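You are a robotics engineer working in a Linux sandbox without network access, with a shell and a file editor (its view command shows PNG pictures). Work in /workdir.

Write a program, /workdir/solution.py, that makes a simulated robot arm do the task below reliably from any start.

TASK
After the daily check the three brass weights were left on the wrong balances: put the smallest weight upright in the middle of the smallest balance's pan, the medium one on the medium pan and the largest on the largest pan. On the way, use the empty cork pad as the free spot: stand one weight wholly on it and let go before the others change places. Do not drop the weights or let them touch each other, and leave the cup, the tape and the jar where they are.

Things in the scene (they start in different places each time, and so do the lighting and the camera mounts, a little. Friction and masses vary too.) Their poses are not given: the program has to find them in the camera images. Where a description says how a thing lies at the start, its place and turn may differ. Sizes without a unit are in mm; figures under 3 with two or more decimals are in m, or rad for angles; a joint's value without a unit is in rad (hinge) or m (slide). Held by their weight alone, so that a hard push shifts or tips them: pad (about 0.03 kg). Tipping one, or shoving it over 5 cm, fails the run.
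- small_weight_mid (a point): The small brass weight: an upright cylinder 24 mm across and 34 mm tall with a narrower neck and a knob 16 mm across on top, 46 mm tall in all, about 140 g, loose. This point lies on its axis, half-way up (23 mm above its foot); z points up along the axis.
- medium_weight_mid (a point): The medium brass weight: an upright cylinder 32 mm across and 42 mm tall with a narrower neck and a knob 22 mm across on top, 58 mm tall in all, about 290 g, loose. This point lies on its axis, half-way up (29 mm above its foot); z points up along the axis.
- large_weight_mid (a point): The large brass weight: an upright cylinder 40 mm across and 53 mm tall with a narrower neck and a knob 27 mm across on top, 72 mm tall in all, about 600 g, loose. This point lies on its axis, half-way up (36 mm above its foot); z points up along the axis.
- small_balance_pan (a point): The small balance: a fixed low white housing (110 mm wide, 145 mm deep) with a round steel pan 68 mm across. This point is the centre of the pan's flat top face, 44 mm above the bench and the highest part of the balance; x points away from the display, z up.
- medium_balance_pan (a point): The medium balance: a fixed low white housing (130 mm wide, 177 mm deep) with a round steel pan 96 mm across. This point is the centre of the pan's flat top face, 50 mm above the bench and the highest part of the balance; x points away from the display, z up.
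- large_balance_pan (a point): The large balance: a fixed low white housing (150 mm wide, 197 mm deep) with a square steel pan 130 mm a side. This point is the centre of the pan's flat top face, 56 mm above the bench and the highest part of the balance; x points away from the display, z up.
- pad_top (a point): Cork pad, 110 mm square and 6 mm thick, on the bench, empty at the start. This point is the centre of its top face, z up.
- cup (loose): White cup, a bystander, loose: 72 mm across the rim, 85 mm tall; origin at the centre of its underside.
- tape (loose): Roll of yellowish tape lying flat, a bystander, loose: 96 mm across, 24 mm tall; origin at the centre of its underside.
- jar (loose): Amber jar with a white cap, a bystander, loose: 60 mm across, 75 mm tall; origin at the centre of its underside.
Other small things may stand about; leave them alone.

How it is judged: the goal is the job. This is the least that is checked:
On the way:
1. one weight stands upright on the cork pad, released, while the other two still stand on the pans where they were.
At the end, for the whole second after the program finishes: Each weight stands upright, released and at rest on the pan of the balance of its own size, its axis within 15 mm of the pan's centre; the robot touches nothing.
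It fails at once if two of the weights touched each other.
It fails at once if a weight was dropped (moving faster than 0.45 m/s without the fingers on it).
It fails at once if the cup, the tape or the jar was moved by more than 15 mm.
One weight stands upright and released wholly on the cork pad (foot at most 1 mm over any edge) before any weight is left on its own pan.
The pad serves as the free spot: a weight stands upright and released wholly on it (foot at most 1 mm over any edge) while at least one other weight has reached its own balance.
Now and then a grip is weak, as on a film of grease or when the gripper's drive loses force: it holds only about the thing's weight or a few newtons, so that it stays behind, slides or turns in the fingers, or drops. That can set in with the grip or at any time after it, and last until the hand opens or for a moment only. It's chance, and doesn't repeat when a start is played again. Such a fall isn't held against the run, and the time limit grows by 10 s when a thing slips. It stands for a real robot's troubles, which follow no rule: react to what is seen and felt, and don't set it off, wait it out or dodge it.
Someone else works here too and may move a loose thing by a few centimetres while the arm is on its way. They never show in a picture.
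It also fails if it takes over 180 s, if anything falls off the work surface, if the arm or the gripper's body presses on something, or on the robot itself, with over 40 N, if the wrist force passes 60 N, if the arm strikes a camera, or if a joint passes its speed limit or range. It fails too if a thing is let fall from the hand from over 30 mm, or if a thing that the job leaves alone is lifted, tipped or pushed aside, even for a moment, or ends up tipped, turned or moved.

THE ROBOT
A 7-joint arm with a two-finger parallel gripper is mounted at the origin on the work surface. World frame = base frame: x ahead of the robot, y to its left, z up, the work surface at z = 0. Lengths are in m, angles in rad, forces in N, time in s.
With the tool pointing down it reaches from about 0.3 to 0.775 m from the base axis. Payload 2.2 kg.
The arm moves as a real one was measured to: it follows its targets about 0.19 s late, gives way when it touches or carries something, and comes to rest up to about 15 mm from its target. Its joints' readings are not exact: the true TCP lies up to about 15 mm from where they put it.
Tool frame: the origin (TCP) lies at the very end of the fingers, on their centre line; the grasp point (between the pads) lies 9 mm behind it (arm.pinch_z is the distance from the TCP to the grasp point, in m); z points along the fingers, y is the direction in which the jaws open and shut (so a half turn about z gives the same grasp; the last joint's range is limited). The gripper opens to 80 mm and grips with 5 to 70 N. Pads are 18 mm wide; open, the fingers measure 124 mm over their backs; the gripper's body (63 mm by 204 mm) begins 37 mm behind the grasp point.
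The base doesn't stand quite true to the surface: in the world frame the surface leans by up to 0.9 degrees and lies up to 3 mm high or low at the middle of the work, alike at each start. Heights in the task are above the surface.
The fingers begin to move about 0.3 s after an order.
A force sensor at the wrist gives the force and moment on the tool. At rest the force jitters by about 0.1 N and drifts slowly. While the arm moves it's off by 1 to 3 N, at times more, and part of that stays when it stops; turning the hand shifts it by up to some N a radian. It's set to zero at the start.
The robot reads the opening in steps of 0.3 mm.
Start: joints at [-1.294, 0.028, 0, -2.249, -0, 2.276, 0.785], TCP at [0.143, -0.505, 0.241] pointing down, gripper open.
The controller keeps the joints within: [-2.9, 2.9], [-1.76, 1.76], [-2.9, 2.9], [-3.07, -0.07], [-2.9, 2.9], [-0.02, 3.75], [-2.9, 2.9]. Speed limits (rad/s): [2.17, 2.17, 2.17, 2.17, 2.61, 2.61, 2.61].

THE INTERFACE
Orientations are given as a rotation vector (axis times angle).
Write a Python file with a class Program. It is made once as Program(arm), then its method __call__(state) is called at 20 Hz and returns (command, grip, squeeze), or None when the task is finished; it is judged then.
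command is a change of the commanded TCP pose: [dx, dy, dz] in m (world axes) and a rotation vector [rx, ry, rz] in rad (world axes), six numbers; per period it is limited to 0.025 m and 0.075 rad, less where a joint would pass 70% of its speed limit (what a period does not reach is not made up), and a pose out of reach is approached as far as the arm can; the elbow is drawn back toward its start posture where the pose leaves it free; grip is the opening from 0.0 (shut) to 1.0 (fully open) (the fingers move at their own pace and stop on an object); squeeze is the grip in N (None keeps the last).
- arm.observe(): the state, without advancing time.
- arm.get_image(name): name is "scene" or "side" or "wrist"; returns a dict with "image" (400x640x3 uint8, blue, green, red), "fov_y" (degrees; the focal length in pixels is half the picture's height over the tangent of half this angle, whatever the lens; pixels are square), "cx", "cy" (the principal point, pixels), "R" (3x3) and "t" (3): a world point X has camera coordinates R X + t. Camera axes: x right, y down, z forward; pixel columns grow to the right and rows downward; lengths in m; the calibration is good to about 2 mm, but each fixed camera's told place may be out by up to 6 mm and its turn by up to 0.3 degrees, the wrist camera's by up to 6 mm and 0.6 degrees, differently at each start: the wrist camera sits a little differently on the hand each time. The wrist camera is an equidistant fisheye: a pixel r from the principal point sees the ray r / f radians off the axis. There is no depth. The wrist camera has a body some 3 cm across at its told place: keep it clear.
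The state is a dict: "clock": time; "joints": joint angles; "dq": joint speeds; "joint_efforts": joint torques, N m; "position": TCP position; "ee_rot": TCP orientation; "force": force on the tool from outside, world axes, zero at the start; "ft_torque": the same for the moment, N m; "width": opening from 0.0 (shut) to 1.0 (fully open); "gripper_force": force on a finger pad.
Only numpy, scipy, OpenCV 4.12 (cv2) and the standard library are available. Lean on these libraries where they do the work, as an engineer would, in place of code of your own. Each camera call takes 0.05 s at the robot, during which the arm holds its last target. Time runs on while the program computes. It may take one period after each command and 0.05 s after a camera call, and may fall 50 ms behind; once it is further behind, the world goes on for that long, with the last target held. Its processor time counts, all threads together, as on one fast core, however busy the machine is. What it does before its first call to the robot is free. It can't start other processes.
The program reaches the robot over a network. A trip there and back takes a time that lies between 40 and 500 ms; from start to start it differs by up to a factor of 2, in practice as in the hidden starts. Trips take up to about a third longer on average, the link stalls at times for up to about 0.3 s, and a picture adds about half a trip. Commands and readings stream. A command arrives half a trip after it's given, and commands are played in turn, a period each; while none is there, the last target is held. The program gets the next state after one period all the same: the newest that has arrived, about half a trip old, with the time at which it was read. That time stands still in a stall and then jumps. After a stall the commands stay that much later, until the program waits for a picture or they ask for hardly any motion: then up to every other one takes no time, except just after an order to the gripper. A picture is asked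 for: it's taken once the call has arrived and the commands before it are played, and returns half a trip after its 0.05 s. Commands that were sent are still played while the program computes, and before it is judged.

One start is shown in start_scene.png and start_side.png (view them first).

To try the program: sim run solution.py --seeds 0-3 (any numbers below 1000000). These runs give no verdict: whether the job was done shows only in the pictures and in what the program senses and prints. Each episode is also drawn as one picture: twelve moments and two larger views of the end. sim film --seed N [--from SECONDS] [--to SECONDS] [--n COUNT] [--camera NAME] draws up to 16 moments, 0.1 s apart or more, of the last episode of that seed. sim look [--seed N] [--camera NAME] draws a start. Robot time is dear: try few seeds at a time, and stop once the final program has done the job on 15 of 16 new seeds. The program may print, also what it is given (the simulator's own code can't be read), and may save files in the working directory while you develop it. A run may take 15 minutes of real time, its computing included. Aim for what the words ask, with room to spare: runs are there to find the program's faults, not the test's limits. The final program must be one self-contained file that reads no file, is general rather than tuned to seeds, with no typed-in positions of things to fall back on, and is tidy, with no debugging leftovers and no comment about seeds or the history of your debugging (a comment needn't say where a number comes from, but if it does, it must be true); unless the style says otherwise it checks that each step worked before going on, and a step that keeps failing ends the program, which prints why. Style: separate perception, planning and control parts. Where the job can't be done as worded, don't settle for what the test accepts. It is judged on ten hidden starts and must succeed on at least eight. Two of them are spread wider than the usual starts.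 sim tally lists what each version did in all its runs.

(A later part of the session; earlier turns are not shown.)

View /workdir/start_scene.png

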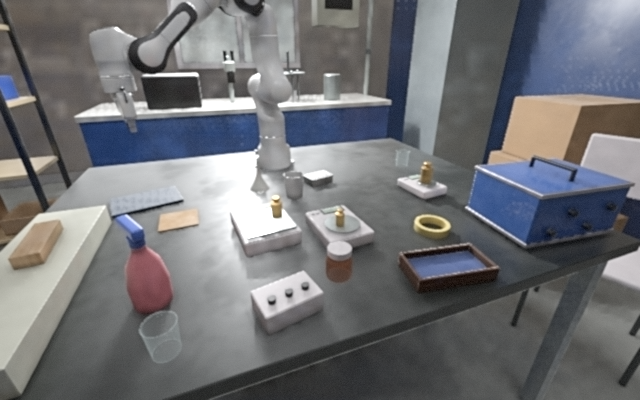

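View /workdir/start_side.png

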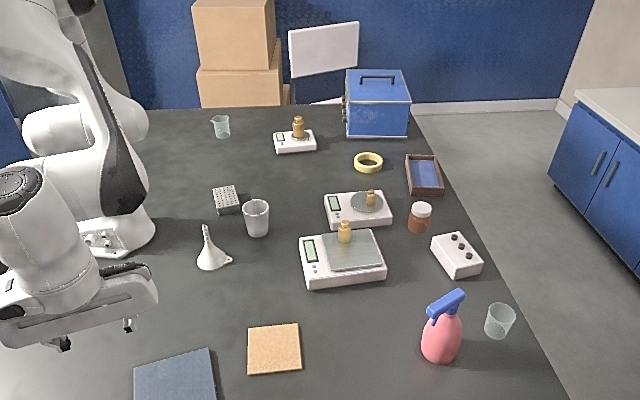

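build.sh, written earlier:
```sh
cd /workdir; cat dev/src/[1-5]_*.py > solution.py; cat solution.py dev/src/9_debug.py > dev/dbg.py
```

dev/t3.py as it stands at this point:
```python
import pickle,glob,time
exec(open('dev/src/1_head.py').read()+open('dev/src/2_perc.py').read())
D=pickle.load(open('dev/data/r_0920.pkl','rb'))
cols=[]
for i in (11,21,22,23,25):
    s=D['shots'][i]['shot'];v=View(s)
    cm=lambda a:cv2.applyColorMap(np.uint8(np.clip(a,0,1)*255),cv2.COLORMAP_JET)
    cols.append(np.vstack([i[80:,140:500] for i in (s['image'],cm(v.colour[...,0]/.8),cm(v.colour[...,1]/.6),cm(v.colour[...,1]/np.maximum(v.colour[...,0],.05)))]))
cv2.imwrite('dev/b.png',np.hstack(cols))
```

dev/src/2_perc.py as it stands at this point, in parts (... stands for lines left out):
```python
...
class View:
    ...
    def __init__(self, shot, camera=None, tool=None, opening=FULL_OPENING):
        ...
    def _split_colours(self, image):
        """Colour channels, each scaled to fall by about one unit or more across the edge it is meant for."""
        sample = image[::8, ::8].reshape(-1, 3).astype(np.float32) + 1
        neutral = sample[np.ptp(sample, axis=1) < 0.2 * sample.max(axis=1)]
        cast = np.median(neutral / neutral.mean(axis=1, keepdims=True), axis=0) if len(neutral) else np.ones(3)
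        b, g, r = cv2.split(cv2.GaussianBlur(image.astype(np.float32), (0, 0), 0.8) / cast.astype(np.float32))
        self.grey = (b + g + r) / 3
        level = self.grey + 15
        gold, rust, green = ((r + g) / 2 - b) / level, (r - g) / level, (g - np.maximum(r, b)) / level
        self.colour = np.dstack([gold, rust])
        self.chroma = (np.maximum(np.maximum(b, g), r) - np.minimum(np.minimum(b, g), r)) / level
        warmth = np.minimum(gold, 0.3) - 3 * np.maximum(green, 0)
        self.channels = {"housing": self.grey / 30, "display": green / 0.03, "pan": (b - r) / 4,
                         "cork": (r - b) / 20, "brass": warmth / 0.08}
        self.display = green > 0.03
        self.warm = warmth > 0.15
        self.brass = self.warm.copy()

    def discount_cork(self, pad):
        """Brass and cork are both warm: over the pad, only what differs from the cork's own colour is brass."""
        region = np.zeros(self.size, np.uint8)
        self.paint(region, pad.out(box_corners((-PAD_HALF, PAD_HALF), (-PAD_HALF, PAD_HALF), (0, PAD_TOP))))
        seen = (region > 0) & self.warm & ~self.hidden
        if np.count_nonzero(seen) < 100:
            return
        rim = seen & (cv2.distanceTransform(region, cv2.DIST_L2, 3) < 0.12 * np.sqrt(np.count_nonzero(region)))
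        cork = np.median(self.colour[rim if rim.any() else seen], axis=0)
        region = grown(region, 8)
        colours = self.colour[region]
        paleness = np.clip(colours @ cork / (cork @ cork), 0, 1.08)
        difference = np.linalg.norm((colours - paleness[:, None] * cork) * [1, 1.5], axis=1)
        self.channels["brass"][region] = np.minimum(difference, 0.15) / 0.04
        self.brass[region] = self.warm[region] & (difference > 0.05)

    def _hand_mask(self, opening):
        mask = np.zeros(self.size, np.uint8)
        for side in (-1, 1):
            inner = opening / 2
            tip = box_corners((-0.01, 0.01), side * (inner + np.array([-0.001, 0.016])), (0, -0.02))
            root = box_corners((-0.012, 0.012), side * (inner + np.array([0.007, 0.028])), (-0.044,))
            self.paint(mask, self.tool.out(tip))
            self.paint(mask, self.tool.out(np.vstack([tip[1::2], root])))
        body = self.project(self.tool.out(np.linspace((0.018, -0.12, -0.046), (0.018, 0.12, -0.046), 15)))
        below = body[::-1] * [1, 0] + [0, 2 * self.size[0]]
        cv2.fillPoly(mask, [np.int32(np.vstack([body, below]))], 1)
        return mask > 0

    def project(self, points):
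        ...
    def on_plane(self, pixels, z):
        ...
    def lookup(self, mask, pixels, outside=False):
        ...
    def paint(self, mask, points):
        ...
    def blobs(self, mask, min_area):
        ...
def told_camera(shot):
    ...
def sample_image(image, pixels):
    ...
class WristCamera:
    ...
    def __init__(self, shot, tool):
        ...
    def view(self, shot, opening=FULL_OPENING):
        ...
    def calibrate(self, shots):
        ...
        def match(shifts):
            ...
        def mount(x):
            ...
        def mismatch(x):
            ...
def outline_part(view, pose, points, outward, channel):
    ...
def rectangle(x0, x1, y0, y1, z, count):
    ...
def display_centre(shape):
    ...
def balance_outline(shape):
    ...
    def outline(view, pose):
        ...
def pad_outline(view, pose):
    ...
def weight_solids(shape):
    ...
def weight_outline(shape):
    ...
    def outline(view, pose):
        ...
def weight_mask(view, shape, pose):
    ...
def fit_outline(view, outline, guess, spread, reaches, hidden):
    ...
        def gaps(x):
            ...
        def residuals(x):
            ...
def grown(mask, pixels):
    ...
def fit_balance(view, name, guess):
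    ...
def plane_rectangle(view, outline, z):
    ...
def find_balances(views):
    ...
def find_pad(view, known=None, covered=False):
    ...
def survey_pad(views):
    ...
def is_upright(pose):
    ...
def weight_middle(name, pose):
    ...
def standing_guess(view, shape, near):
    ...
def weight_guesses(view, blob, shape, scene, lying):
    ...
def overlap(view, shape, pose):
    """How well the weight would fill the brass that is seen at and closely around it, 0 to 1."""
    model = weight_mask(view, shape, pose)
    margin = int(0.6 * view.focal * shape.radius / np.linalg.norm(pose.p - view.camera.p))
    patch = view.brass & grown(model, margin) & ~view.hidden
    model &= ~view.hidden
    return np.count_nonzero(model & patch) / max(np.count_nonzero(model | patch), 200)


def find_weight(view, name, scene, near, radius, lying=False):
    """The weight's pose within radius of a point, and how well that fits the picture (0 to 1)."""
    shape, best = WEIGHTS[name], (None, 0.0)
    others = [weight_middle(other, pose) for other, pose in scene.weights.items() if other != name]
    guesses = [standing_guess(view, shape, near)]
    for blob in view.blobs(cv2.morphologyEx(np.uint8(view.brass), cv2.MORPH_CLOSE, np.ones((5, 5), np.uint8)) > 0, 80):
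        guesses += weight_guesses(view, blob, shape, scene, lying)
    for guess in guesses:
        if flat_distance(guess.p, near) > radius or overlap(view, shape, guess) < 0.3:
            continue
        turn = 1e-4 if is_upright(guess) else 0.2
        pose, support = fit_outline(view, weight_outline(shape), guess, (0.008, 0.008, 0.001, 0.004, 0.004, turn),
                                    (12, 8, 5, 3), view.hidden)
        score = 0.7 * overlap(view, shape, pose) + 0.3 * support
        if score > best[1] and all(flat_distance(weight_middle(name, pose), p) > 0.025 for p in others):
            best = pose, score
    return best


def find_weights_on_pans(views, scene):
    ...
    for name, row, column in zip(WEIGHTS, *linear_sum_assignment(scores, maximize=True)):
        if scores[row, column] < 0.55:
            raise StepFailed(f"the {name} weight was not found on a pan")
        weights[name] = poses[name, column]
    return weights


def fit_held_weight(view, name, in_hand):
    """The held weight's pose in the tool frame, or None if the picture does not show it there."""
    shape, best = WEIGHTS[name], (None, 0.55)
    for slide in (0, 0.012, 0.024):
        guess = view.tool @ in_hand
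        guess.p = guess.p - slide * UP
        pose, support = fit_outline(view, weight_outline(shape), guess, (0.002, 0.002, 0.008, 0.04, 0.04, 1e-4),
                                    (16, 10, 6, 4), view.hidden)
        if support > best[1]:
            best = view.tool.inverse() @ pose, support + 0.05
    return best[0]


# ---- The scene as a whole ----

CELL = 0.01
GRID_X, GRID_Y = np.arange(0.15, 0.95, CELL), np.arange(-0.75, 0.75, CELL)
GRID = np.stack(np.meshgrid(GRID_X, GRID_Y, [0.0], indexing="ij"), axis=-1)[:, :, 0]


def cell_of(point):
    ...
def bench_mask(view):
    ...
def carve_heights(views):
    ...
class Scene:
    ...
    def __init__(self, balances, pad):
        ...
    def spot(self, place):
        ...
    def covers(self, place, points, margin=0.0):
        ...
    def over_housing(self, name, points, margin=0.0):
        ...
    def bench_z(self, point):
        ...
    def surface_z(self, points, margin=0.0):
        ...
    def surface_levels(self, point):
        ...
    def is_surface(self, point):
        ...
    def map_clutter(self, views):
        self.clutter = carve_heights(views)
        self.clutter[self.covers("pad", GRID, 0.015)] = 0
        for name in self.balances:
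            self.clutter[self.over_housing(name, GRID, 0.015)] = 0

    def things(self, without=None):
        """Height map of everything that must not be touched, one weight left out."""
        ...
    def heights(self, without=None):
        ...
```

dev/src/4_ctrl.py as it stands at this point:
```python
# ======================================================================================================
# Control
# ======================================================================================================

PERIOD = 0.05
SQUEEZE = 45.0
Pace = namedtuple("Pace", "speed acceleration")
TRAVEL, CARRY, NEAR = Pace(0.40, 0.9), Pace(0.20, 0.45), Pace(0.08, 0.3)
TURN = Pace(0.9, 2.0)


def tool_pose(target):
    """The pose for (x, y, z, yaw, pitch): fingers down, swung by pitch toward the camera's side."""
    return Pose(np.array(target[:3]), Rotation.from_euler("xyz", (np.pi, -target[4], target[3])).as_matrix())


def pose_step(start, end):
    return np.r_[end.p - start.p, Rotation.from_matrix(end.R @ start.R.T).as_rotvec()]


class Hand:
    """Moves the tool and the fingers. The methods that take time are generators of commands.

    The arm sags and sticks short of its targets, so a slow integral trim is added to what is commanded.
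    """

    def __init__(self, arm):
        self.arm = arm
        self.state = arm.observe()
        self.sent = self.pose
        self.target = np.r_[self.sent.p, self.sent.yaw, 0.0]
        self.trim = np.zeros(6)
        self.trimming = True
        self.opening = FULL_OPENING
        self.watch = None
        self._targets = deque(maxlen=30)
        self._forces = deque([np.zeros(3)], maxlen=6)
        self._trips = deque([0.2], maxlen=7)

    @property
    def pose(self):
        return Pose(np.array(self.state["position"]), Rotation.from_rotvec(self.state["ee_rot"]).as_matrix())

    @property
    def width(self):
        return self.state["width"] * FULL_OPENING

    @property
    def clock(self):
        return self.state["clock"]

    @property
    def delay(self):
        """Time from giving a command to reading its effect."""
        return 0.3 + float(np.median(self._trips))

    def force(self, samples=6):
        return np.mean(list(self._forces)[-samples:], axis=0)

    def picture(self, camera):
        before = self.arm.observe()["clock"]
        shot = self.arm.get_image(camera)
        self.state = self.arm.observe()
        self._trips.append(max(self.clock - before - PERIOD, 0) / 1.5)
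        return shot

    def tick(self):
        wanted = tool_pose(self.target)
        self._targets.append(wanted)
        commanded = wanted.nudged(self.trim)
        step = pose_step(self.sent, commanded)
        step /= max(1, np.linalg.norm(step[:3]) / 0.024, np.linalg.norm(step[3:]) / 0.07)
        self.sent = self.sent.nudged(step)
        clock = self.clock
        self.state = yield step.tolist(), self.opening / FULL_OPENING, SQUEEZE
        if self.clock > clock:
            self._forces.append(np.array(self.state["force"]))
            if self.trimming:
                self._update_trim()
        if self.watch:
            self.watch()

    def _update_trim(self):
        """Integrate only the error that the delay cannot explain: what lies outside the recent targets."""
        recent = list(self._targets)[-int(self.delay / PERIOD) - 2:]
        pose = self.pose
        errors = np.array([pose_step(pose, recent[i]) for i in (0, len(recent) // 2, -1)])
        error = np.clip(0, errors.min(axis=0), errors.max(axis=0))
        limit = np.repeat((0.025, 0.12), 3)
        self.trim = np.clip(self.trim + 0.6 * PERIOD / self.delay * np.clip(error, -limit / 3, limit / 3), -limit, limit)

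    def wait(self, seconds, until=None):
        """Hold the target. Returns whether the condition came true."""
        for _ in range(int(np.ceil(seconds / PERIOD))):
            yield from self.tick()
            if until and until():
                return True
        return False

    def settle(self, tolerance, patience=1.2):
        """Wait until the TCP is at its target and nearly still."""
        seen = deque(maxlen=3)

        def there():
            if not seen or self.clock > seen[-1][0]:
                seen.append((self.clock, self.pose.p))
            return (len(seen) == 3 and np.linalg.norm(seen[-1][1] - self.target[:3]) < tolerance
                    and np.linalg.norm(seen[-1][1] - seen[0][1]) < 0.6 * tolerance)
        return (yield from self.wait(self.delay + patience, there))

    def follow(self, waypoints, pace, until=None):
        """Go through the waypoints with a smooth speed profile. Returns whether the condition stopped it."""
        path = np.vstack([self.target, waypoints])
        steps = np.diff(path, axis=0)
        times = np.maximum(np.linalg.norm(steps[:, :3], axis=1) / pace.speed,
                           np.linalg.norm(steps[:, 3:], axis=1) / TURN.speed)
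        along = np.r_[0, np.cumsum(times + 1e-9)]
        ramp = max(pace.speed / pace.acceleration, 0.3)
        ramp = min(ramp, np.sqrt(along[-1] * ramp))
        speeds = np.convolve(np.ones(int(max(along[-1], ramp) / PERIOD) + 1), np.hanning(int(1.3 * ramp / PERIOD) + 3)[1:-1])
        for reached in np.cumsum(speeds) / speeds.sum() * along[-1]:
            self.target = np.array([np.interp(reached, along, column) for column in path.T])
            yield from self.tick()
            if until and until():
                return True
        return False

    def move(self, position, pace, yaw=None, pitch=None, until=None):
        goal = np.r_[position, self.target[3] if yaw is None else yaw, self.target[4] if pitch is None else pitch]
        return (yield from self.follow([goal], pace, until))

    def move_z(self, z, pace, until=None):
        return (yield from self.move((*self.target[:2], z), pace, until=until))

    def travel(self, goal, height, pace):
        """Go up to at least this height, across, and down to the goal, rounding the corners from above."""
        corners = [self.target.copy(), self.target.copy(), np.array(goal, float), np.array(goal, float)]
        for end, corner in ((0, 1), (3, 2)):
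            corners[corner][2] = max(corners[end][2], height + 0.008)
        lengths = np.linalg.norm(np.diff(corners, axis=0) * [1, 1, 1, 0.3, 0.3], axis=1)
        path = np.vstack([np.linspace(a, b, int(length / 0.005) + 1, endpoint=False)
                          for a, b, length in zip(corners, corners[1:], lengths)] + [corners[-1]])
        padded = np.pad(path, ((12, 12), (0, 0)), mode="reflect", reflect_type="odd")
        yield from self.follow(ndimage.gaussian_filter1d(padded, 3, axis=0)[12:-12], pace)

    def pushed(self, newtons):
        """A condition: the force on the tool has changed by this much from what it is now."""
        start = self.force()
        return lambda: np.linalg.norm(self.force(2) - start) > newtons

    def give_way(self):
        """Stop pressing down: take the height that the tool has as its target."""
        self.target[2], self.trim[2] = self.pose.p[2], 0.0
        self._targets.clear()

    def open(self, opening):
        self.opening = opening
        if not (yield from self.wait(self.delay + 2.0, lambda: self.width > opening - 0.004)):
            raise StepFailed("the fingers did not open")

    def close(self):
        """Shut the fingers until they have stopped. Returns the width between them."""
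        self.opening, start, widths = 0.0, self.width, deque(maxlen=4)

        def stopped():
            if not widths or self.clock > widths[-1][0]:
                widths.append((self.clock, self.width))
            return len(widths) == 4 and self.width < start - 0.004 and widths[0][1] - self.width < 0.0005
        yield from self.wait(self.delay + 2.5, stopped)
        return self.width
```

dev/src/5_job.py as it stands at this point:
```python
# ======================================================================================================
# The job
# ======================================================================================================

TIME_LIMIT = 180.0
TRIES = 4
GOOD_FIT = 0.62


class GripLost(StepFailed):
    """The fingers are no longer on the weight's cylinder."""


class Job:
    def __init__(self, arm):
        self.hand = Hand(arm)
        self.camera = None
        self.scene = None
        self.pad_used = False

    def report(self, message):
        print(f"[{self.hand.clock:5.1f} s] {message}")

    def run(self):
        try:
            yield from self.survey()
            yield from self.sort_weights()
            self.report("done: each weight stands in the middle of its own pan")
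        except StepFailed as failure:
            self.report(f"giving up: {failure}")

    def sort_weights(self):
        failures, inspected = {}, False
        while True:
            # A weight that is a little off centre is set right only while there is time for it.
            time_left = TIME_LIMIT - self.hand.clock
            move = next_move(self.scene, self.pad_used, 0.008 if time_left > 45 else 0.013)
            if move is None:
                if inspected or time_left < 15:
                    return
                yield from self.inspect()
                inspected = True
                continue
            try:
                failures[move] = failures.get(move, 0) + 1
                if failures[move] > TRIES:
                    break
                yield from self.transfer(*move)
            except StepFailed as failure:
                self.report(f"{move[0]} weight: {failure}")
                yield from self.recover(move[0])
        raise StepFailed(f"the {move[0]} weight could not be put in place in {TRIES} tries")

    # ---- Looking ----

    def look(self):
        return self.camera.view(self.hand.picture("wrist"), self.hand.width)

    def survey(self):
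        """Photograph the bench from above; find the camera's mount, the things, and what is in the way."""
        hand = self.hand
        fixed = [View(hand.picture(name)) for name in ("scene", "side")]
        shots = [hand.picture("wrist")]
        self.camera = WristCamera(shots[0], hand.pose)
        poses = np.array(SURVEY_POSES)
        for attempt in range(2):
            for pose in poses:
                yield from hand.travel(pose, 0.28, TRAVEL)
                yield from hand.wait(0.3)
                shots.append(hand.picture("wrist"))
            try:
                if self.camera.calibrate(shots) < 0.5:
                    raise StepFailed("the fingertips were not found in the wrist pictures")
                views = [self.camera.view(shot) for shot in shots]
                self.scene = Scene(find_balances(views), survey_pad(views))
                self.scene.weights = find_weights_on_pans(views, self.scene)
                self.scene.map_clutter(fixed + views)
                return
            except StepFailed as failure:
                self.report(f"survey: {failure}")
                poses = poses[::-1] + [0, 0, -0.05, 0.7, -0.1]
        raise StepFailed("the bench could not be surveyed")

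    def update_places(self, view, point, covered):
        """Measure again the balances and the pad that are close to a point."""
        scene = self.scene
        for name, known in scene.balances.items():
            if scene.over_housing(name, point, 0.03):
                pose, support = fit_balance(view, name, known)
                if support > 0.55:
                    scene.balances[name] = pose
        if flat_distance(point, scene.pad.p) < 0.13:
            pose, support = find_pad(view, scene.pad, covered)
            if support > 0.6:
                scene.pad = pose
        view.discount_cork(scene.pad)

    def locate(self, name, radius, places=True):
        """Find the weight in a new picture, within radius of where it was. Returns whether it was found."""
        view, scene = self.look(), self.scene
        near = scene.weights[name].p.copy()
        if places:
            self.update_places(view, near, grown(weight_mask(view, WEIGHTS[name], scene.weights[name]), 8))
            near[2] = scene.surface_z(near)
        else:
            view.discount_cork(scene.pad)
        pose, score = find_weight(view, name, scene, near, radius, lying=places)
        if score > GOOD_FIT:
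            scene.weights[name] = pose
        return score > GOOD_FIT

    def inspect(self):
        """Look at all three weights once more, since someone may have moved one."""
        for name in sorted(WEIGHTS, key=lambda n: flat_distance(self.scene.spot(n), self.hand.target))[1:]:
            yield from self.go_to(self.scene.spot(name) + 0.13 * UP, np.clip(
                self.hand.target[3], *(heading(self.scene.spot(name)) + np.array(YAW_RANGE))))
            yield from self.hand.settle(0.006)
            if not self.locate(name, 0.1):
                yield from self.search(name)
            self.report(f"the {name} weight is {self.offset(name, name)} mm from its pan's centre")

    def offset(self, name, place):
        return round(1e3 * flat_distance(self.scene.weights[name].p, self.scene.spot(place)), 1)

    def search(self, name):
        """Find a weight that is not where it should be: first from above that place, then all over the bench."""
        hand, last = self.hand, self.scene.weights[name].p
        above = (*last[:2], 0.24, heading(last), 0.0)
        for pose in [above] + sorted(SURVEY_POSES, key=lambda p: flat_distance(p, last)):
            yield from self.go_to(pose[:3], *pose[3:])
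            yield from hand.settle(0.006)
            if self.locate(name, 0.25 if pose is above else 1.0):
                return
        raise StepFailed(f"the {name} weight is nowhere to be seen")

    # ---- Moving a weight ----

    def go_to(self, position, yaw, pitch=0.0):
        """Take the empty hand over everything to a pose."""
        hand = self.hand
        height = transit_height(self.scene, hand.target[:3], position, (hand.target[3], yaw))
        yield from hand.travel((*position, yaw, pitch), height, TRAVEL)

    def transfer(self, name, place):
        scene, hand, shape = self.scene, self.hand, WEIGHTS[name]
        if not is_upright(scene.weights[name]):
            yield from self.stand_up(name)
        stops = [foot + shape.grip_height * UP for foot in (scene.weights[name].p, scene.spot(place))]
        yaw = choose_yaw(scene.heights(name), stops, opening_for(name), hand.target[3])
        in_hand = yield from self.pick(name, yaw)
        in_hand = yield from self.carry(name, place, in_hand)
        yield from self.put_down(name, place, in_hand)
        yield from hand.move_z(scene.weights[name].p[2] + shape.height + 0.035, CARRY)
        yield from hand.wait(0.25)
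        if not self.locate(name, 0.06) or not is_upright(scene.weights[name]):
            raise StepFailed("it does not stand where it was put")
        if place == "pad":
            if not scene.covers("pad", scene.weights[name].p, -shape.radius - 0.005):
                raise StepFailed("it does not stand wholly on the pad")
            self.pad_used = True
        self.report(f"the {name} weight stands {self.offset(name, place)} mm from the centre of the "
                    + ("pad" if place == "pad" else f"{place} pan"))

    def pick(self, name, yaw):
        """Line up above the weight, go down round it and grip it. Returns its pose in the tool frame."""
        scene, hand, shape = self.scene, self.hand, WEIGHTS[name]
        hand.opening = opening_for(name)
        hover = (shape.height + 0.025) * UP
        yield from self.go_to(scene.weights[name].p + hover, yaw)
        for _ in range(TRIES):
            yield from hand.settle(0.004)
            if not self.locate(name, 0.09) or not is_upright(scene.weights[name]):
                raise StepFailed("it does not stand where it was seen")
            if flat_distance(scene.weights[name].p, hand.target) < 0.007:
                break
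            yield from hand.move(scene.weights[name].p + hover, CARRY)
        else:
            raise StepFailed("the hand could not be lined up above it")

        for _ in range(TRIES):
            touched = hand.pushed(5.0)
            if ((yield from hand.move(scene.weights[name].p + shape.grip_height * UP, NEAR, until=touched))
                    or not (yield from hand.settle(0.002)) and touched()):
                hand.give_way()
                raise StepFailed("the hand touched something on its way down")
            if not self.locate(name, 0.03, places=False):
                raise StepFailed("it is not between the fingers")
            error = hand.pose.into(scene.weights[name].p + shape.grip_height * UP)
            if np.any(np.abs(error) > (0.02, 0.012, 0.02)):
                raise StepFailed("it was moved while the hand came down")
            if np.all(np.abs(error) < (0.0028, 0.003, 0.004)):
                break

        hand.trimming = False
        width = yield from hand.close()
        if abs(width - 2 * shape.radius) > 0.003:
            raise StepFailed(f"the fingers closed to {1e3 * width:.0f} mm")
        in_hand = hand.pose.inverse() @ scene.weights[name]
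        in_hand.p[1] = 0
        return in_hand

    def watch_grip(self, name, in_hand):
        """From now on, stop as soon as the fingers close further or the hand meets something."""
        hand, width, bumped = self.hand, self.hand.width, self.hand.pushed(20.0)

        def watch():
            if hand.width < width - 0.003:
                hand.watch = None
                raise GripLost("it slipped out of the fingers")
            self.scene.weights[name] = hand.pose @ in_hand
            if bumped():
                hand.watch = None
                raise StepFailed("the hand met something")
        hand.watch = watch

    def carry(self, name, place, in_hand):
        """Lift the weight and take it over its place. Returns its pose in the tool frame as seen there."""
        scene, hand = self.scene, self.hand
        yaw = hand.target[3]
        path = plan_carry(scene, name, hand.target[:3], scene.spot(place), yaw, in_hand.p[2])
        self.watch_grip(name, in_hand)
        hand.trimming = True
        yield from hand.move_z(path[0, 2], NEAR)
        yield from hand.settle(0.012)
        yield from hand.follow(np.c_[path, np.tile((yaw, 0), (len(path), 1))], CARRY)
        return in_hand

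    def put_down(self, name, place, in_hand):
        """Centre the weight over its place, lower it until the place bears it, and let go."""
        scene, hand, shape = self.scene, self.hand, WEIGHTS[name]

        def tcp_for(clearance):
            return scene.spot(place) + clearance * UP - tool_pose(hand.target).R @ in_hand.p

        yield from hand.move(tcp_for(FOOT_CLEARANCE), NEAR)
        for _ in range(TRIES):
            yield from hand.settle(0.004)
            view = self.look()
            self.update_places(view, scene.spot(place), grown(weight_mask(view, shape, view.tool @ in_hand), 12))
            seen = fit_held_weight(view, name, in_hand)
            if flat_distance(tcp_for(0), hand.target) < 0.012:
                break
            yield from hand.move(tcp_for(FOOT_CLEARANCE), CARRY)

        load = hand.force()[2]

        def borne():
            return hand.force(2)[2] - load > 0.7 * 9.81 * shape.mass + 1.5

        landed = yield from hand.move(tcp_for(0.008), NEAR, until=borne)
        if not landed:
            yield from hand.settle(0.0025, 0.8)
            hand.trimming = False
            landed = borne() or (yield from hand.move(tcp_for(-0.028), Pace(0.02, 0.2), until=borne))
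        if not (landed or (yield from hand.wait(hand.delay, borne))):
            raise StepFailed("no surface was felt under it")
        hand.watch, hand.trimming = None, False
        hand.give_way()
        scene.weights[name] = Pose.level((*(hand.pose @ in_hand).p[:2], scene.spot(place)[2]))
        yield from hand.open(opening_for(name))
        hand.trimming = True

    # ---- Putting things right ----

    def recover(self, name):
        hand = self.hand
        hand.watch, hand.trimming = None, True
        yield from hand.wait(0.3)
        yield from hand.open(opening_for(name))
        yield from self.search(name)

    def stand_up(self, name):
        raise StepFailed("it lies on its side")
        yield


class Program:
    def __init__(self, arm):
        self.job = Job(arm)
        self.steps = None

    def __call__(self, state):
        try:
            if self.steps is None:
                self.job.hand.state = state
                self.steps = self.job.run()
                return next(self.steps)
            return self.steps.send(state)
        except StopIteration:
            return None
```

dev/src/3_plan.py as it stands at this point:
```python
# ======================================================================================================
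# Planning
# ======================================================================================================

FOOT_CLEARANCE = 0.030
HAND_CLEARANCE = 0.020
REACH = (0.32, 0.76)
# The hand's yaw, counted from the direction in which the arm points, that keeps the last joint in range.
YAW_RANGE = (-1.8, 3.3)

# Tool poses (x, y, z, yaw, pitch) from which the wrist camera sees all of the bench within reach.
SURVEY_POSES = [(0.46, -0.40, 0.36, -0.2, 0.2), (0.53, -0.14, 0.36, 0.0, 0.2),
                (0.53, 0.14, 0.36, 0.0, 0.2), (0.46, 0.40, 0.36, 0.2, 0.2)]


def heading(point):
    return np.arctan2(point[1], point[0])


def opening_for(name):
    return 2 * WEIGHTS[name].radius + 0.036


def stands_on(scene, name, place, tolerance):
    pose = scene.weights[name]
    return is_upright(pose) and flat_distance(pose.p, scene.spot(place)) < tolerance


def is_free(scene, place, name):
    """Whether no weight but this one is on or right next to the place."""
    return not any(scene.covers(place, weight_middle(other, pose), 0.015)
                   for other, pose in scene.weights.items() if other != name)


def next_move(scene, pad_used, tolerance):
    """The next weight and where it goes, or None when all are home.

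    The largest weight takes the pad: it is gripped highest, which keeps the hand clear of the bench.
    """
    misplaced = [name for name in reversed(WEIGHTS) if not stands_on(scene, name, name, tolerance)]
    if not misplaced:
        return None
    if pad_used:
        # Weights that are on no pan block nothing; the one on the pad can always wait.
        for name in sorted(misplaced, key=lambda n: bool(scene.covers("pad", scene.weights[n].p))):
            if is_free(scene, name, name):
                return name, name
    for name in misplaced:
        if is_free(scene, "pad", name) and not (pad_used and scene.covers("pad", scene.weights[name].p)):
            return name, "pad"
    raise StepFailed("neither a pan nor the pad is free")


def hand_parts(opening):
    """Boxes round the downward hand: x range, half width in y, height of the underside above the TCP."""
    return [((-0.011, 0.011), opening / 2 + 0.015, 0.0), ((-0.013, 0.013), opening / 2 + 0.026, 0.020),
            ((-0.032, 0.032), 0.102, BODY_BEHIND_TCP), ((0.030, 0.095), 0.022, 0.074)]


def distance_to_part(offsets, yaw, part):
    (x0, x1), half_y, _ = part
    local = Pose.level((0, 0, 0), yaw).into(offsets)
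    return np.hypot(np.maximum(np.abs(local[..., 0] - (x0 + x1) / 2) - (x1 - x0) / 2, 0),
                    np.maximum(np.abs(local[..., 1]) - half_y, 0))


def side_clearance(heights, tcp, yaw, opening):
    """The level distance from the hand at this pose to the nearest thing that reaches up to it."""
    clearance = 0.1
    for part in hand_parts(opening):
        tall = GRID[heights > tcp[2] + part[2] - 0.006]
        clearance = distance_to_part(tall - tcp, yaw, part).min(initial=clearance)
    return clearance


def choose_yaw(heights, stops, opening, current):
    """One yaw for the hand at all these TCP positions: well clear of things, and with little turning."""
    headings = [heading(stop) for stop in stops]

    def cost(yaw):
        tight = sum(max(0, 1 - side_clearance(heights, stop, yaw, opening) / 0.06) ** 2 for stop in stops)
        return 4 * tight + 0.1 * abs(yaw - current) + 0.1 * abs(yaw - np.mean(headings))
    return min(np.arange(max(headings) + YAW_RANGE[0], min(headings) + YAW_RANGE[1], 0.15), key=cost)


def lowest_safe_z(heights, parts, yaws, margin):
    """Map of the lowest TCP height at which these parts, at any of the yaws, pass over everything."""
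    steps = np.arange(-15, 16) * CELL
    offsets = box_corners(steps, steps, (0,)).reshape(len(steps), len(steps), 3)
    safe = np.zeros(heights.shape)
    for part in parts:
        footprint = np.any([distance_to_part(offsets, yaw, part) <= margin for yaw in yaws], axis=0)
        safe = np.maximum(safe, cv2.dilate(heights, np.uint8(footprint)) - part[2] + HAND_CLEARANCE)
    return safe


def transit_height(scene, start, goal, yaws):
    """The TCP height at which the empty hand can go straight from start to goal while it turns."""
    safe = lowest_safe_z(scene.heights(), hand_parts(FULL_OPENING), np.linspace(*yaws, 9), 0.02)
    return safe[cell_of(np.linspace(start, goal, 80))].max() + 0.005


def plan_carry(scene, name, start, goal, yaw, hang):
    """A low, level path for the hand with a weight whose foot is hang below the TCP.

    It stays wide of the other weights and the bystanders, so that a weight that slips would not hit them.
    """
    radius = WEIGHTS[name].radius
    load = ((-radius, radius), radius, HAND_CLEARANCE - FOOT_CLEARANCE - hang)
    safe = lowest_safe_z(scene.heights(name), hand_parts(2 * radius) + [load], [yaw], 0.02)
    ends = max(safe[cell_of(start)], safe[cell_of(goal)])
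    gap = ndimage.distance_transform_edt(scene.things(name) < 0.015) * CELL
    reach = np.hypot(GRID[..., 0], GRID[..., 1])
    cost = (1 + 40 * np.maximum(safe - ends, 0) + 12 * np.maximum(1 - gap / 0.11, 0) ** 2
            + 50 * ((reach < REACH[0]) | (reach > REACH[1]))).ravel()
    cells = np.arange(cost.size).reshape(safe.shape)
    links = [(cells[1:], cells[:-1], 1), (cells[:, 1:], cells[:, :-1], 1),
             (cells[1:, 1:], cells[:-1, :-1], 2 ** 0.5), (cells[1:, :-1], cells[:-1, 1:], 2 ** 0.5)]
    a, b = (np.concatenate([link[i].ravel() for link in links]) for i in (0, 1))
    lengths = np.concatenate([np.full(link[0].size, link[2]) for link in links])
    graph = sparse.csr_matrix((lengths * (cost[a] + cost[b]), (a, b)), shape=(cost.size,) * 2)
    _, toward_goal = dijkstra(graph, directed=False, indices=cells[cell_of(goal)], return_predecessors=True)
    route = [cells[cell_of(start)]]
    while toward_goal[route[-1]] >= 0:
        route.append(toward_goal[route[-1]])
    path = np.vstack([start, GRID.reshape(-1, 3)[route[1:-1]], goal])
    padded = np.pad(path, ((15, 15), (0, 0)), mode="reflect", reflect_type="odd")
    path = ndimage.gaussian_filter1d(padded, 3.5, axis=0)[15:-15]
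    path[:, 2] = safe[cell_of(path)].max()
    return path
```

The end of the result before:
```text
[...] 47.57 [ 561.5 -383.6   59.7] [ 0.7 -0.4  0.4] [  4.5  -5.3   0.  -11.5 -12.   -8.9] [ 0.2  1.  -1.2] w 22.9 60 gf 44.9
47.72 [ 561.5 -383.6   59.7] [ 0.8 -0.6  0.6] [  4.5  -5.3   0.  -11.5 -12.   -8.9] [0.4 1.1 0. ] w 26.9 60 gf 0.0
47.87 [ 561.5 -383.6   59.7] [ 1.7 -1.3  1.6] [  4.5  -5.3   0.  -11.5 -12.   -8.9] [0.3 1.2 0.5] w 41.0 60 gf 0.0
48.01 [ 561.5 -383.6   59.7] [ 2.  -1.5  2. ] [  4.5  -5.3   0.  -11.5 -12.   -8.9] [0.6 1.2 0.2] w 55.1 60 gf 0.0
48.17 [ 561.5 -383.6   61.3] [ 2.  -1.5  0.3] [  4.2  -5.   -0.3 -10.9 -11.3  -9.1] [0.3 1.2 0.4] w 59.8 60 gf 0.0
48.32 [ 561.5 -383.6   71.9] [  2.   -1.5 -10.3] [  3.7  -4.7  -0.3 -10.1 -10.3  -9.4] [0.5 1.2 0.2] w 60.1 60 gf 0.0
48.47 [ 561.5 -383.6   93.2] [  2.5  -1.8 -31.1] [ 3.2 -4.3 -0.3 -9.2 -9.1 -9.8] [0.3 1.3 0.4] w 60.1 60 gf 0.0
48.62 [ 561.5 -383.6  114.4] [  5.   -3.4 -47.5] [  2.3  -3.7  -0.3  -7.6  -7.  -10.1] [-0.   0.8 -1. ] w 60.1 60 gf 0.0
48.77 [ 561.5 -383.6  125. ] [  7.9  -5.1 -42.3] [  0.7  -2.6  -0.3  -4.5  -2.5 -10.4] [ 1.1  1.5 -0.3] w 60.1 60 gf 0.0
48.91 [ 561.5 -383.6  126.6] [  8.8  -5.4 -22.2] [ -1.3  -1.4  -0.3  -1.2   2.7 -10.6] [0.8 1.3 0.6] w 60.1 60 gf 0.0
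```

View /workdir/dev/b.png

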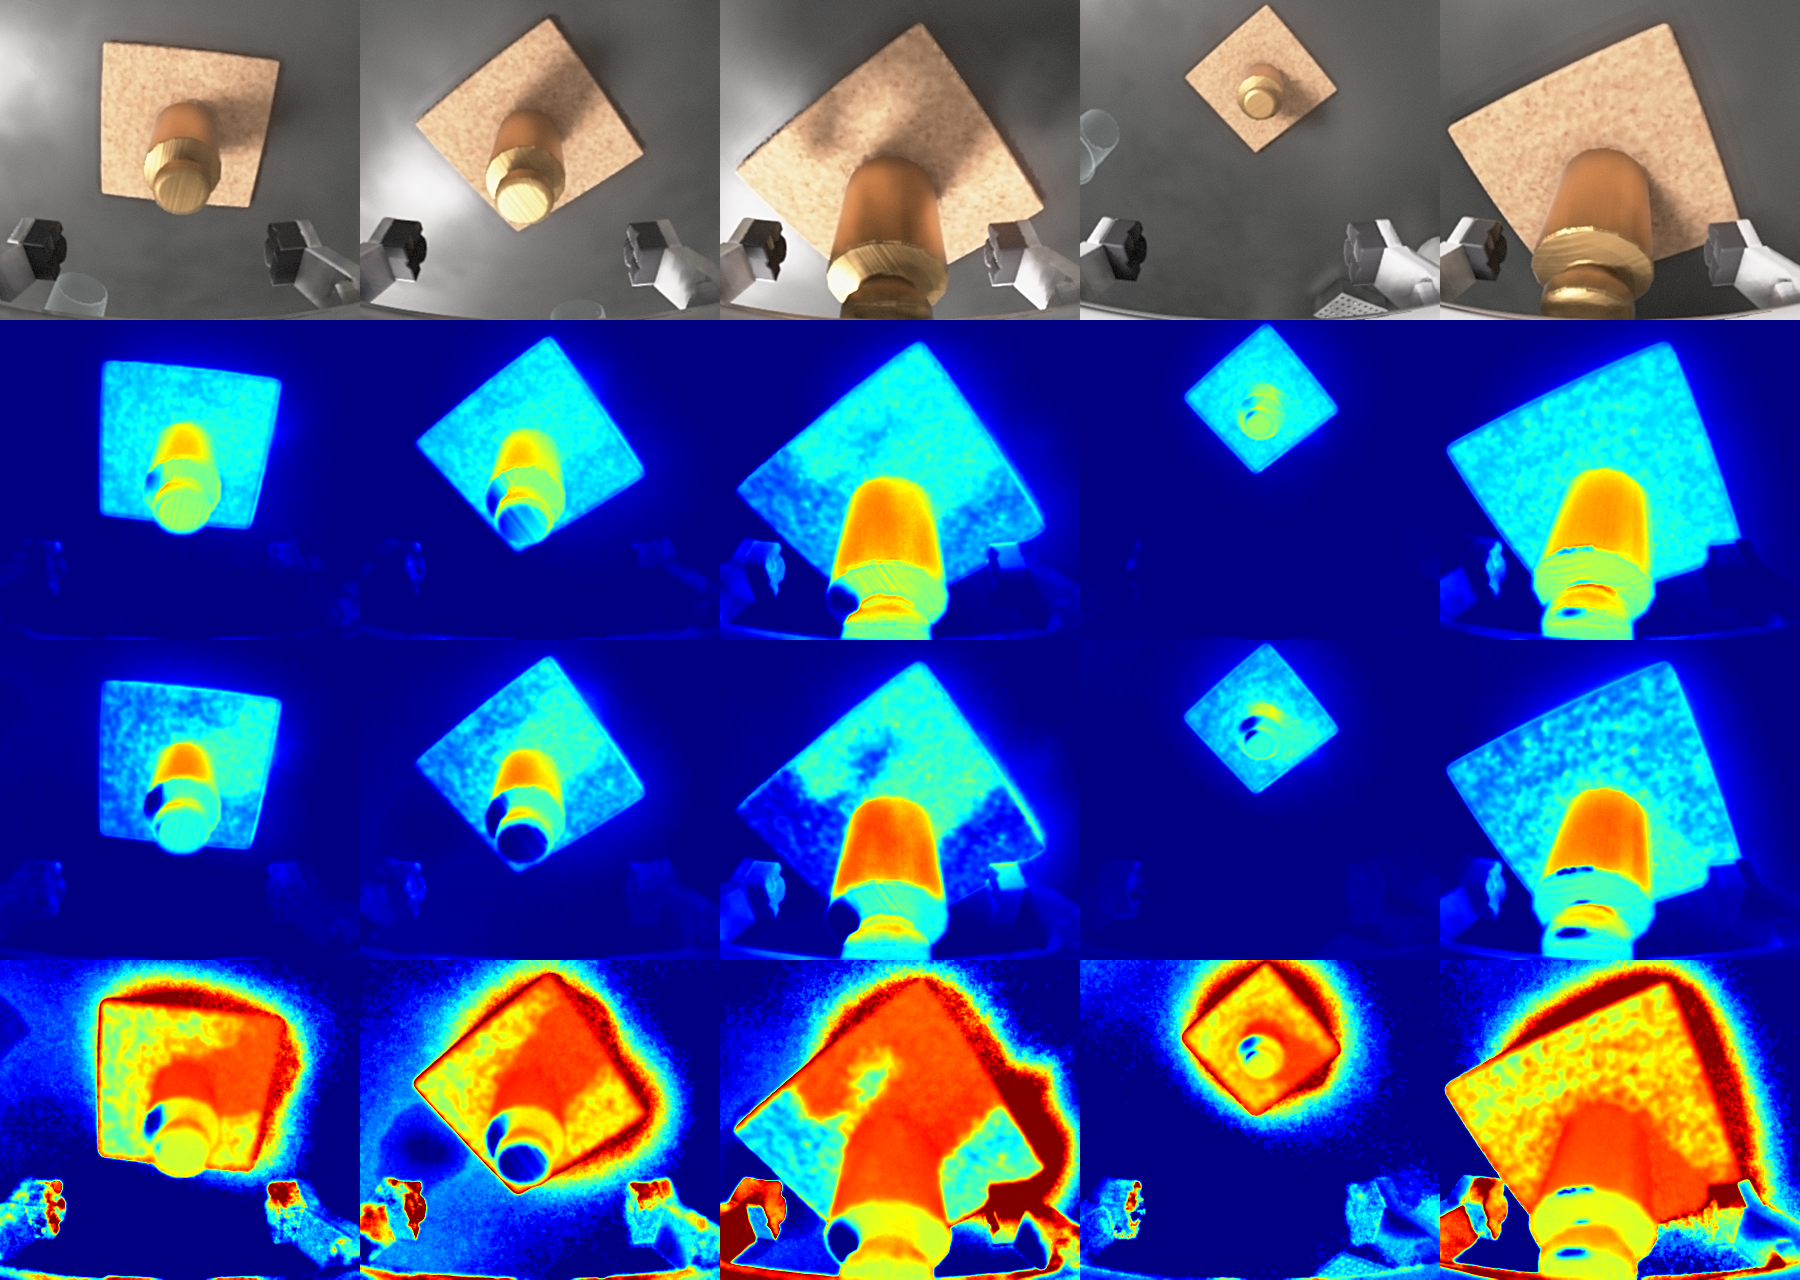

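```bash
cd /workdir; python3 - <<'E'
s=open('dev/src/2_perc.py').read()
s=s.replace('''        gold, rust, green = ((r + g) / 2 - b) / level, (r - g) / level, (g - np.maximum(r, b)) / level
        self.colour = np.dstack([gold, rust])
''','''        self.gold, green = ((r + g) / 2 - b) / level, (g - np.maximum(r, b)) / level
        self.glare = np.minimum(r, g) > 228
''').replace("np.minimum(gold, 0.3)","np.minimum(self.gold, 0.3)")
s=s.replace("only what differs from the cork's own colour is brass","only what is more golden than the cork is brass")
a=s.index("        cork = np.median(self.colour");b=s.index("    def _hand_mask")
s=s[:a]+'''        cork = np.percentile(self.gold[rim if rim.any() else seen], 70)
        region = grown(region, 8)
        excess = self.gold[region] - cork
        self.channels["brass"][region] = np.clip(excess, 0, 0.2) / 0.05
        self.brass[region] = excess > 0.05

'''+s[b:]
s=s.replace('''    model &= ~view.hidden
''','''    model &= ~view.hidden & (view.brass | ~view.glare)
''')
s=s.replace("guesses = [standing_guess(view, shape, near)]","guesses = [Pose.level(near), standing_guess(view, shape, near)]")
s=s.replace('''        self.clutter = carve_heights(views)
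        self.clutter[self.covers("pad", GRID, 0.015)] = 0
        for name in self.balances:
            self.clutter[self.over_housing(name, GRID, 0.015)] = 0
''','''        self.clutter = carve_heights(views)
        known = np.any([self.over_housing(name, GRID, 0.015) for name in self.balances], axis=0)
        self.clutter[known | self.covers("pad", GRID, 0.015)] = 0
        # Tall things may overhang their foot, as a spray bottle's head does.
        tall = np.where(self.clutter > 0.16, self.clutter, 0)
        self.clutter = np.maximum(self.clutter, cv2.dilate(tall, cv2.getStructuringElement(cv2.MORPH_ELLIPSE, (7, 7))))
''')
a=s.index("def fit_held_weight");b=s.index("# ---- The scene as")
s=s[:a]+'''def fit_held_weight(view, name, in_hand):
    """The held weight's pose in the tool frame, allowing for its having slid or turned; None if it is not seen."""
    shape, best = WEIGHTS[name], (None, 0.55)
    for slide, turn in ((0, 0), (0.012, 0), (0.024, 0), (0.006, 0.3), (0.006, -0.3)):
        guess = view.tool @ Pose(np.zeros(3), Rotation.from_euler("y", turn).as_matrix()) @ in_hand
        guess.p = guess.p - slide * UP
        pose, support = fit_outline(view, weight_outline(shape), guess, (0.002, 0.002, 0.008, 0.04, 0.04, 1e-4),
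                                    (16, 10, 6, 4), view.hidden)
        if support > best[1]:
            best = view.tool.inverse() @ pose, support + 0.08
        if support > 0.85:
            break
    return best[0]


'''+s[b:]
open('dev/src/2_perc.py','w').write(s)

s=open('dev/src/4_ctrl.py').read()
s=s.replace("SQUEEZE = 45.0\n","SQUEEZE = 45.0\nARM_STIFFNESS = 700.0\n")
a=s.index("    def give_way");b=s.index("    def open(")
s=s[:a]+'''    def take_load(self, mass):
        """Allow in advance for the sag under a load."""
        self.trim[2] = max(self.trim[2], 0) + 9.81 * mass / ARM_STIFFNESS

'''+s[a:]
a=s.index("    def close(")
s=s[:a]+'''    def close(self):
        """Shut the fingers until they press on something or on each other. Returns the width between them."""
        self.opening, widths = 0.0, deque(maxlen=4)

        def stopped():
            if not widths or self.clock > widths[-1][0]:
                widths.append((self.clock, self.width))
            pressing = self.state["gripper_force"] > 0.5 or self.width < 0.002
            return pressing and len(widths) == 4 and widths[0][1] - self.width < 0.0005
        yield from self.wait(self.delay + 1.8, stopped)
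        return self.width


'''
open('dev/src/4_ctrl.py','w').write(s)

s=open('dev/src/5_job.py').read()
s=s.replace('''        in_hand = yield from self.pick(name, yaw)
        in_hand = yield from self.carry(name, place, in_hand)
        yield from self.put_down(name, place, in_hand)
''','''        yield from self.reach_for(name, yaw)
        yield from self.grip(name)
        source = scene.weights[name].p.copy()
        try:
            yield from self.carry(name, place)
        except GripLost:
            yield from self.save_by_knob(name, source, place)
''')
s=s.replace('''    def pick(self, name, yaw):
        """Line up above the weight, go down round it and grip it. Returns its pose in the tool frame."""''','''    def reach_for(self, name, yaw):
        """Line up above the weight and go down until it stands between the pads."""''')
a=s.index("        hand.trimming = False\n        width = yield");b=s.index("    # ---- Putting things right")
s=s[:a]+'''    def grip(self, name):
        """Close on the weight's cylinder and check the width and the squeeze."""
        hand = self.hand
        hand.trimming = False
        for _ in range(2):
            width = yield from hand.close()
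            if abs(width - 2 * WEIGHTS[name].radius) > 0.004:
                raise StepFailed(f"the fingers closed to {1e3 * width:.0f} mm")
            if hand.state["gripper_force"] > SQUEEZE / 2:
                self.in_hand = hand.pose.inverse() @ self.scene.weights[name]
                self.in_hand.p[1] = 0
                hand.take_load(WEIGHTS[name].mass)
                hand.trimming = True
                return
            self.report(f"{name} weight: the squeeze is weak, gripping again")
            yield from hand.open(opening_for(name))
        raise StepFailed("the squeeze stays weak")

    def watch_grip(self, name):
        """From now on, stop as soon as the fingers close further or the hand meets something."""
        hand, width, bumped = self.hand, self.hand.width, self.hand.pushed(20.0)

        def watch():
            if hand.width < width - 0.003:
                hand.watch = None
                raise GripLost("it slipped out of the fingers")
            self.scene.weights[name] = hand.pose @ self.in_hand
            if bumped():
                hand.watch = None
                raise StepFailed("the hand met something")
        hand.watch = watch

    def check_hold(self, name, view):
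        """Update the weight's pose in the hand if it has slid or turned. Returns whether it has."""
        seen = fit_held_weight(view, name, self.in_hand)
        moved = seen is not None and (np.linalg.norm(seen.p - self.in_hand.p) > 0.007
                                      or seen.R[:, 2] @ self.in_hand.R[:, 2] < np.cos(0.12))
        if moved:
            self.report(f"{name} weight: it has shifted in the fingers")
            self.in_hand = seen
        return moved

    def tcp_for(self, foot):
        """Where the TCP must be for the held weight's foot to be at this point."""
        return foot - tool_pose(self.hand.target).R @ self.in_hand.p

    def carry(self, name, place, check_lift=True):
        """Lift the weight, take it to its place and put it down in the middle."""
        scene, hand = self.scene, self.hand
        source, yaw = scene.weights[name].p.copy(), hand.target[3]
        path = plan_carry(scene, name, hand.target[:3], scene.spot(place), yaw, self.in_hand.p[2])
        self.watch_grip(name)
        yield from hand.move_z(path[0, 2], NEAR)
        yield from hand.settle(0.01)
        if check_lift:
            view = self.look()
            view.discount_cork(scene.pad)
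            if self.check_hold(name, view):
                yield from self.put_down(name, source)
                raise StepFailed("it was put back to be gripped anew")
        yield from hand.follow(np.c_[path, np.tile((yaw, 0), (len(path), 1))], CARRY)
        for _ in range(TRIES):
            yield from hand.move(self.tcp_for(scene.spot(place) + FOOT_CLEARANCE * UP), NEAR)
            yield from hand.settle(0.005)
            view = self.look()
            self.update_places(view, scene.spot(place), grown(weight_mask(view, WEIGHTS[name], view.tool @ self.in_hand), 12))
            self.check_hold(name, view)
            if flat_distance(self.tcp_for(scene.spot(place)), hand.target) < 0.012:
                break
        yield from self.put_down(name, scene.spot(place))

    def put_down(self, name, foot):
        """Lower the weight onto this point until the surface bears it, and let go."""
        hand = self.hand
        load = hand.force()[2]

        def borne():
            return hand.force(2)[2] - load > 0.7 * 9.81 * WEIGHTS[name].mass + 1.5

        landed = yield from hand.move(self.tcp_for(foot + 0.008 * UP), NEAR, until=borne)
        if not landed:
            yield from hand.settle(0.0025)
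            hand.trimming = False
            landed = borne() or (yield from hand.move(self.tcp_for(foot - 0.03 * UP), TOUCH, until=borne))
        if not (landed or (yield from hand.wait(hand.delay, borne))):
            # A weight that slides in the fingers lands without pressing back; then the height tells.
            if (hand.pose @ self.in_hand).p[2] > foot[2]:
                raise StepFailed("no surface was felt under it")
        hand.watch, hand.trimming = None, False
        hand.give_way()
        self.scene.weights[name] = Pose.level((*(hand.pose @ self.in_hand).p[:2], foot[2]))
        self.in_hand = None
        yield from hand.open(opening_for(name))
        hand.trimming = True

'''+s[b:]
a=s.index("    def recover");b=s.index("    def stand_up")
s=s[:a]+'''    def save_by_knob(self, name, source, place):
        """After a slip the fingers may have caught the knob: then set the weight down at the nearer end."""
        hand, shape = self.hand, WEIGHTS[name]
        hand.trimming = True
        if (yield from hand.close()) < 0.6 * shape.knob_radius:
            raise GripLost("it slipped out of the fingers")
        self.report(f"{name} weight: it slid until the fingers caught its knob")
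        self.in_hand.p[2] = shape.height - 0.008
        if flat_distance(self.scene.weights[name].p, source) > 0.015:
            yield from self.carry(name, place, check_lift=False)
        else:
            self.watch_grip(name)
            yield from self.put_down(name, source)
            raise StepFailed("it was put back to be gripped anew")

    def recover(self, name):
        """Get the hand empty and clear, and find the weight again."""
        hand, scene = self.hand, self.scene
        hand.watch, hand.trimming = None, True
        if self.in_hand is not None and (yield from hand.close()) > 0.6 * WEIGHTS[name].knob_radius:
            yield from self.put_down(name, free_spot(scene, name))
        self.in_hand = None
        yield from hand.open(opening_for(name))
        yield from self.search(name)

'''+s[b:]
s=s.replace("        self.pad_used = False\n","        self.pad_used = False\n        self.in_hand = None\n")
s=s.replace('''        above = (*last[:2], 0.24, heading(last), 0.0)''','''        above = (*last[:2], 0.21, usable_yaw(hand.target[3], last), 0.0)''')
s=s.replace('''            yield from self.go_to(self.scene.spot(name) + 0.13 * UP, np.clip(
                self.hand.target[3], *(heading(self.scene.spot(name)) + np.array(YAW_RANGE))))
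''','''            spot = self.scene.spot(name)
            yield from self.go_to(spot + 0.13 * UP, usable_yaw(self.hand.target[3], spot))
''')
open('dev/src/5_job.py','w').write(s)
s=open('dev/src/4_ctrl.py').read()
s=s.replace("TRAVEL, CARRY, NEAR = Pace(0.40, 0.9), Pace(0.20, 0.45), Pace(0.08, 0.3)","TRAVEL, CARRY, NEAR, TOUCH = Pace(0.40, 0.9), Pace(0.20, 0.45), Pace(0.08, 0.3), Pace(0.018, 0.2)")
open('dev/src/4_ctrl.py','w').write(s)
s=open('dev/src/3_plan.py').read()
s=s.replace('''def opening_for''','''def usable_yaw(yaw, point):
    return np.clip(yaw, heading(point) + YAW_RANGE[0], heading(point) + YAW_RANGE[1])


def opening_for''')
s=s.replace('''def hand_parts''','''def free_spot(scene, name):
    """The nearest level spot on which the held weight can be set down well clear of everything."""
    size = int(2 * (WEIGHTS[name].radius + 0.01) / CELL) | 1
    surface = scene.surface_z(GRID)
    level = ndimage.maximum_filter(surface, size) - ndimage.minimum_filter(surface, size) < 0.002
    clear = ndimage.maximum_filter(scene.heights(name), 11) < surface + 0.01
    points = GRID[level & clear]
    spot = points[np.linalg.norm((points - scene.weights[name].p)[:, :2], axis=1).argmin()]
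    return spot + scene.surface_z(spot) * UP


def hand_parts''')
open('dev/src/3_plan.py','w').write(s)
E
sh dev/build.sh; sim run dev/dbg.py --seeds 2-7
```

```text
seed 2: ran (93.66 s, 4.02 s of it while the program computed)
  peaks (forces smoothed over 0.04 s; joint_speed as a share of its limit): {'wrist_N': 6.98, 'joint_speed': 0.33}; upsets: ['pad was moved 19 mm at 16.3 s']
  printed:
    [ 31.3 s] the large weight stands 1.5 mm from the centre of the pad
    [ 48.3 s] the small weight stands 1.5 mm from the centre of the small pan
    [ 68.2 s] the medium weight stands 1.3 mm from the centre of the medium pan
    [ 87.3 s] the large weight stands 6.0 mm from the centre of the large pan
    [ 90.2 s] the medium weight is 2.8 mm from its pan's centre
    [ 92.2 s] the small weight is 3.6 mm from its pan's centre
    [ 92.2 s] done: each weight stands in the middle of its own pan
    tag 9167 delay 0.43 mount [ 5.7  0.3 -2.3]
seed 3: ran (83.72 s, 3.43 s of it while the program computed)
  peaks (forces smoothed over 0.04 s; joint_speed as a share of its limit): {'wrist_N': 6.31, 'joint_speed': 0.41}; upsets: ['pad was moved 25 mm at 11.2 s']
  printed:
    [ 28.2 s] the large weight stands 1.6 mm from the centre of the pad
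    [ 43.9 s] the small weight stands 1.8 mm from the centre of the small pan
    [ 59.2 s] the medium weight stands 2.5 mm from the centre of the medium pan
    [ 78.3 s] the large weight stands 1.1 mm from the centre of the large pan
    [ 80.3 s] the medium weight is 2.9 mm from its pan's centre
    [ 82.2 s] the small weight is 2.4 mm from its pan's centre
    [ 82.2 s] done: each weight stands in the middle of its own pan
    tag 8090 delay 0.38 mount [0.6 0.6 0.8]
seed 4: ran (93.12 s, 4.89 s of it while the program computed)
  peaks (forces smoothed over 0.04 s; joint_speed as a share of its limit): {'wrist_N': 6.22, 'joint_speed': 0.55}
  printed:
    [ 30.1 s] the large weight stands 4.0 mm from the centre of the pad
    [ 48.1 s] the small weight stands 2.1 mm from the centre of the small pan
    [ 66.6 s] the medium weight stands 3.1 mm from the centre of the medium pan
    [ 86.8 s] the large weight stands 2.8 mm from the centre of the large pan
    [ 89.0 s] the medium weight is 5.8 mm from its pan's centre
    [ 91.6 s] the small weight is 4.7 mm from its pan's centre
    [ 91.6 s] done: each weight stands in the middle of its own pan
    tag 3886 delay 0.39 mount [ 0.5  0.9 -6.5]
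seed 5: ran (90.58 s, 3.45 s of it while the program computed)
  peaks (forces smoothed over 0.04 s; joint_speed as a share of its limit): {'wrist_N': 7.25, 'joint_speed': 0.6}
  printed:
    [ 25.6 s] the large weight stands 2.0 mm from the centre of the pad
    [ 45.1 s] the small weight stands 1.7 mm from the centre of the small pan
    [ 64.0 s] the medium weight stands 1.7 mm from the centre of the medium pan
    [ 83.5 s] the large weight stands 1.3 mm from the centre of the large pan
    [ 86.1 s] the medium weight is 1.6 mm from its pan's centre
    [ 89.1 s] the small weight is 2.2 mm from its pan's centre
    [ 89.1 s] done: each weight stands in the middle of its own pan
    tag 2729 delay 0.43 mount [-2.6 -0.5 -4.9]
seed 6: ran (93.97 s, 4.57 s of it while the program computed)
  peaks (forces smoothed over 0.04 s; joint_speed as a share of its limit): {'wrist_N': 7.32, 'joint_speed': 0.44}
  printed:
    [ 33.3 s] the large weight stands 1.0 mm from the centre of the pad
    [ 49.6 s] the small weight stands 3.0 mm from the centre of the small pan
    [ 70.3 s] the medium weight stands 1.1 mm from the centre of the medium pan
    [ 87.6 s] the large weight stands 2.4 mm from the centre of the large pan
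    [ 89.7 s] the small weight is 3.2 mm from its pan's centre
    [ 92.5 s] the medium weight is 1.6 mm from its pan's centre
    [ 92.5 s] done: each weight stands in the middle of its own pan
    tag 4378 delay 0.37 mount [ 1.  -0.7  2.2]
seed 7: ran (97.97 s, 4.62 s of it while the program computed)
  peaks (forces smoothed over 0.04 s; joint_speed as a share of its limit): {'wrist_N': 6.86, 'joint_speed': 0.49}
  printed:
    [ 30.3 s] the large weight stands 2.4 mm from the centre of the pad
    [ 51.2 s] the small weight stands 1.3 mm from the centre of the small pan
    [ 70.6 s] the medium weight stands 3.2 mm from the centre of the medium pan
    [ 92.0 s] the large weight stands 1.4 mm from the centre of the large pan
    [ 94.4 s] the medium weight is 3.2 mm from its pan's centre
    [ 96.4 s] the small weight is 2.1 mm from its pan's centre
    [ 96.4 s] done: each weight stands in the middle of its own pan
    tag 9044 delay 0.42 mount [ 1.   2.6 -0.4]
seed 2 drawn, picture: /workdir/pics/film_11_2.png
seed 3 drawn, picture: /workdir/pics/film_11_3.png
seed 4 drawn, picture: /workdir/pics/film_11_4.png
seed 5 drawn, picture: /workdir/pics/film_11_5.png
seed 6 drawn, picture: /workdir/pics/film_11_6.png
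seed 7 drawn, picture: /workdir/pics/film_11_7.png
6 run
```

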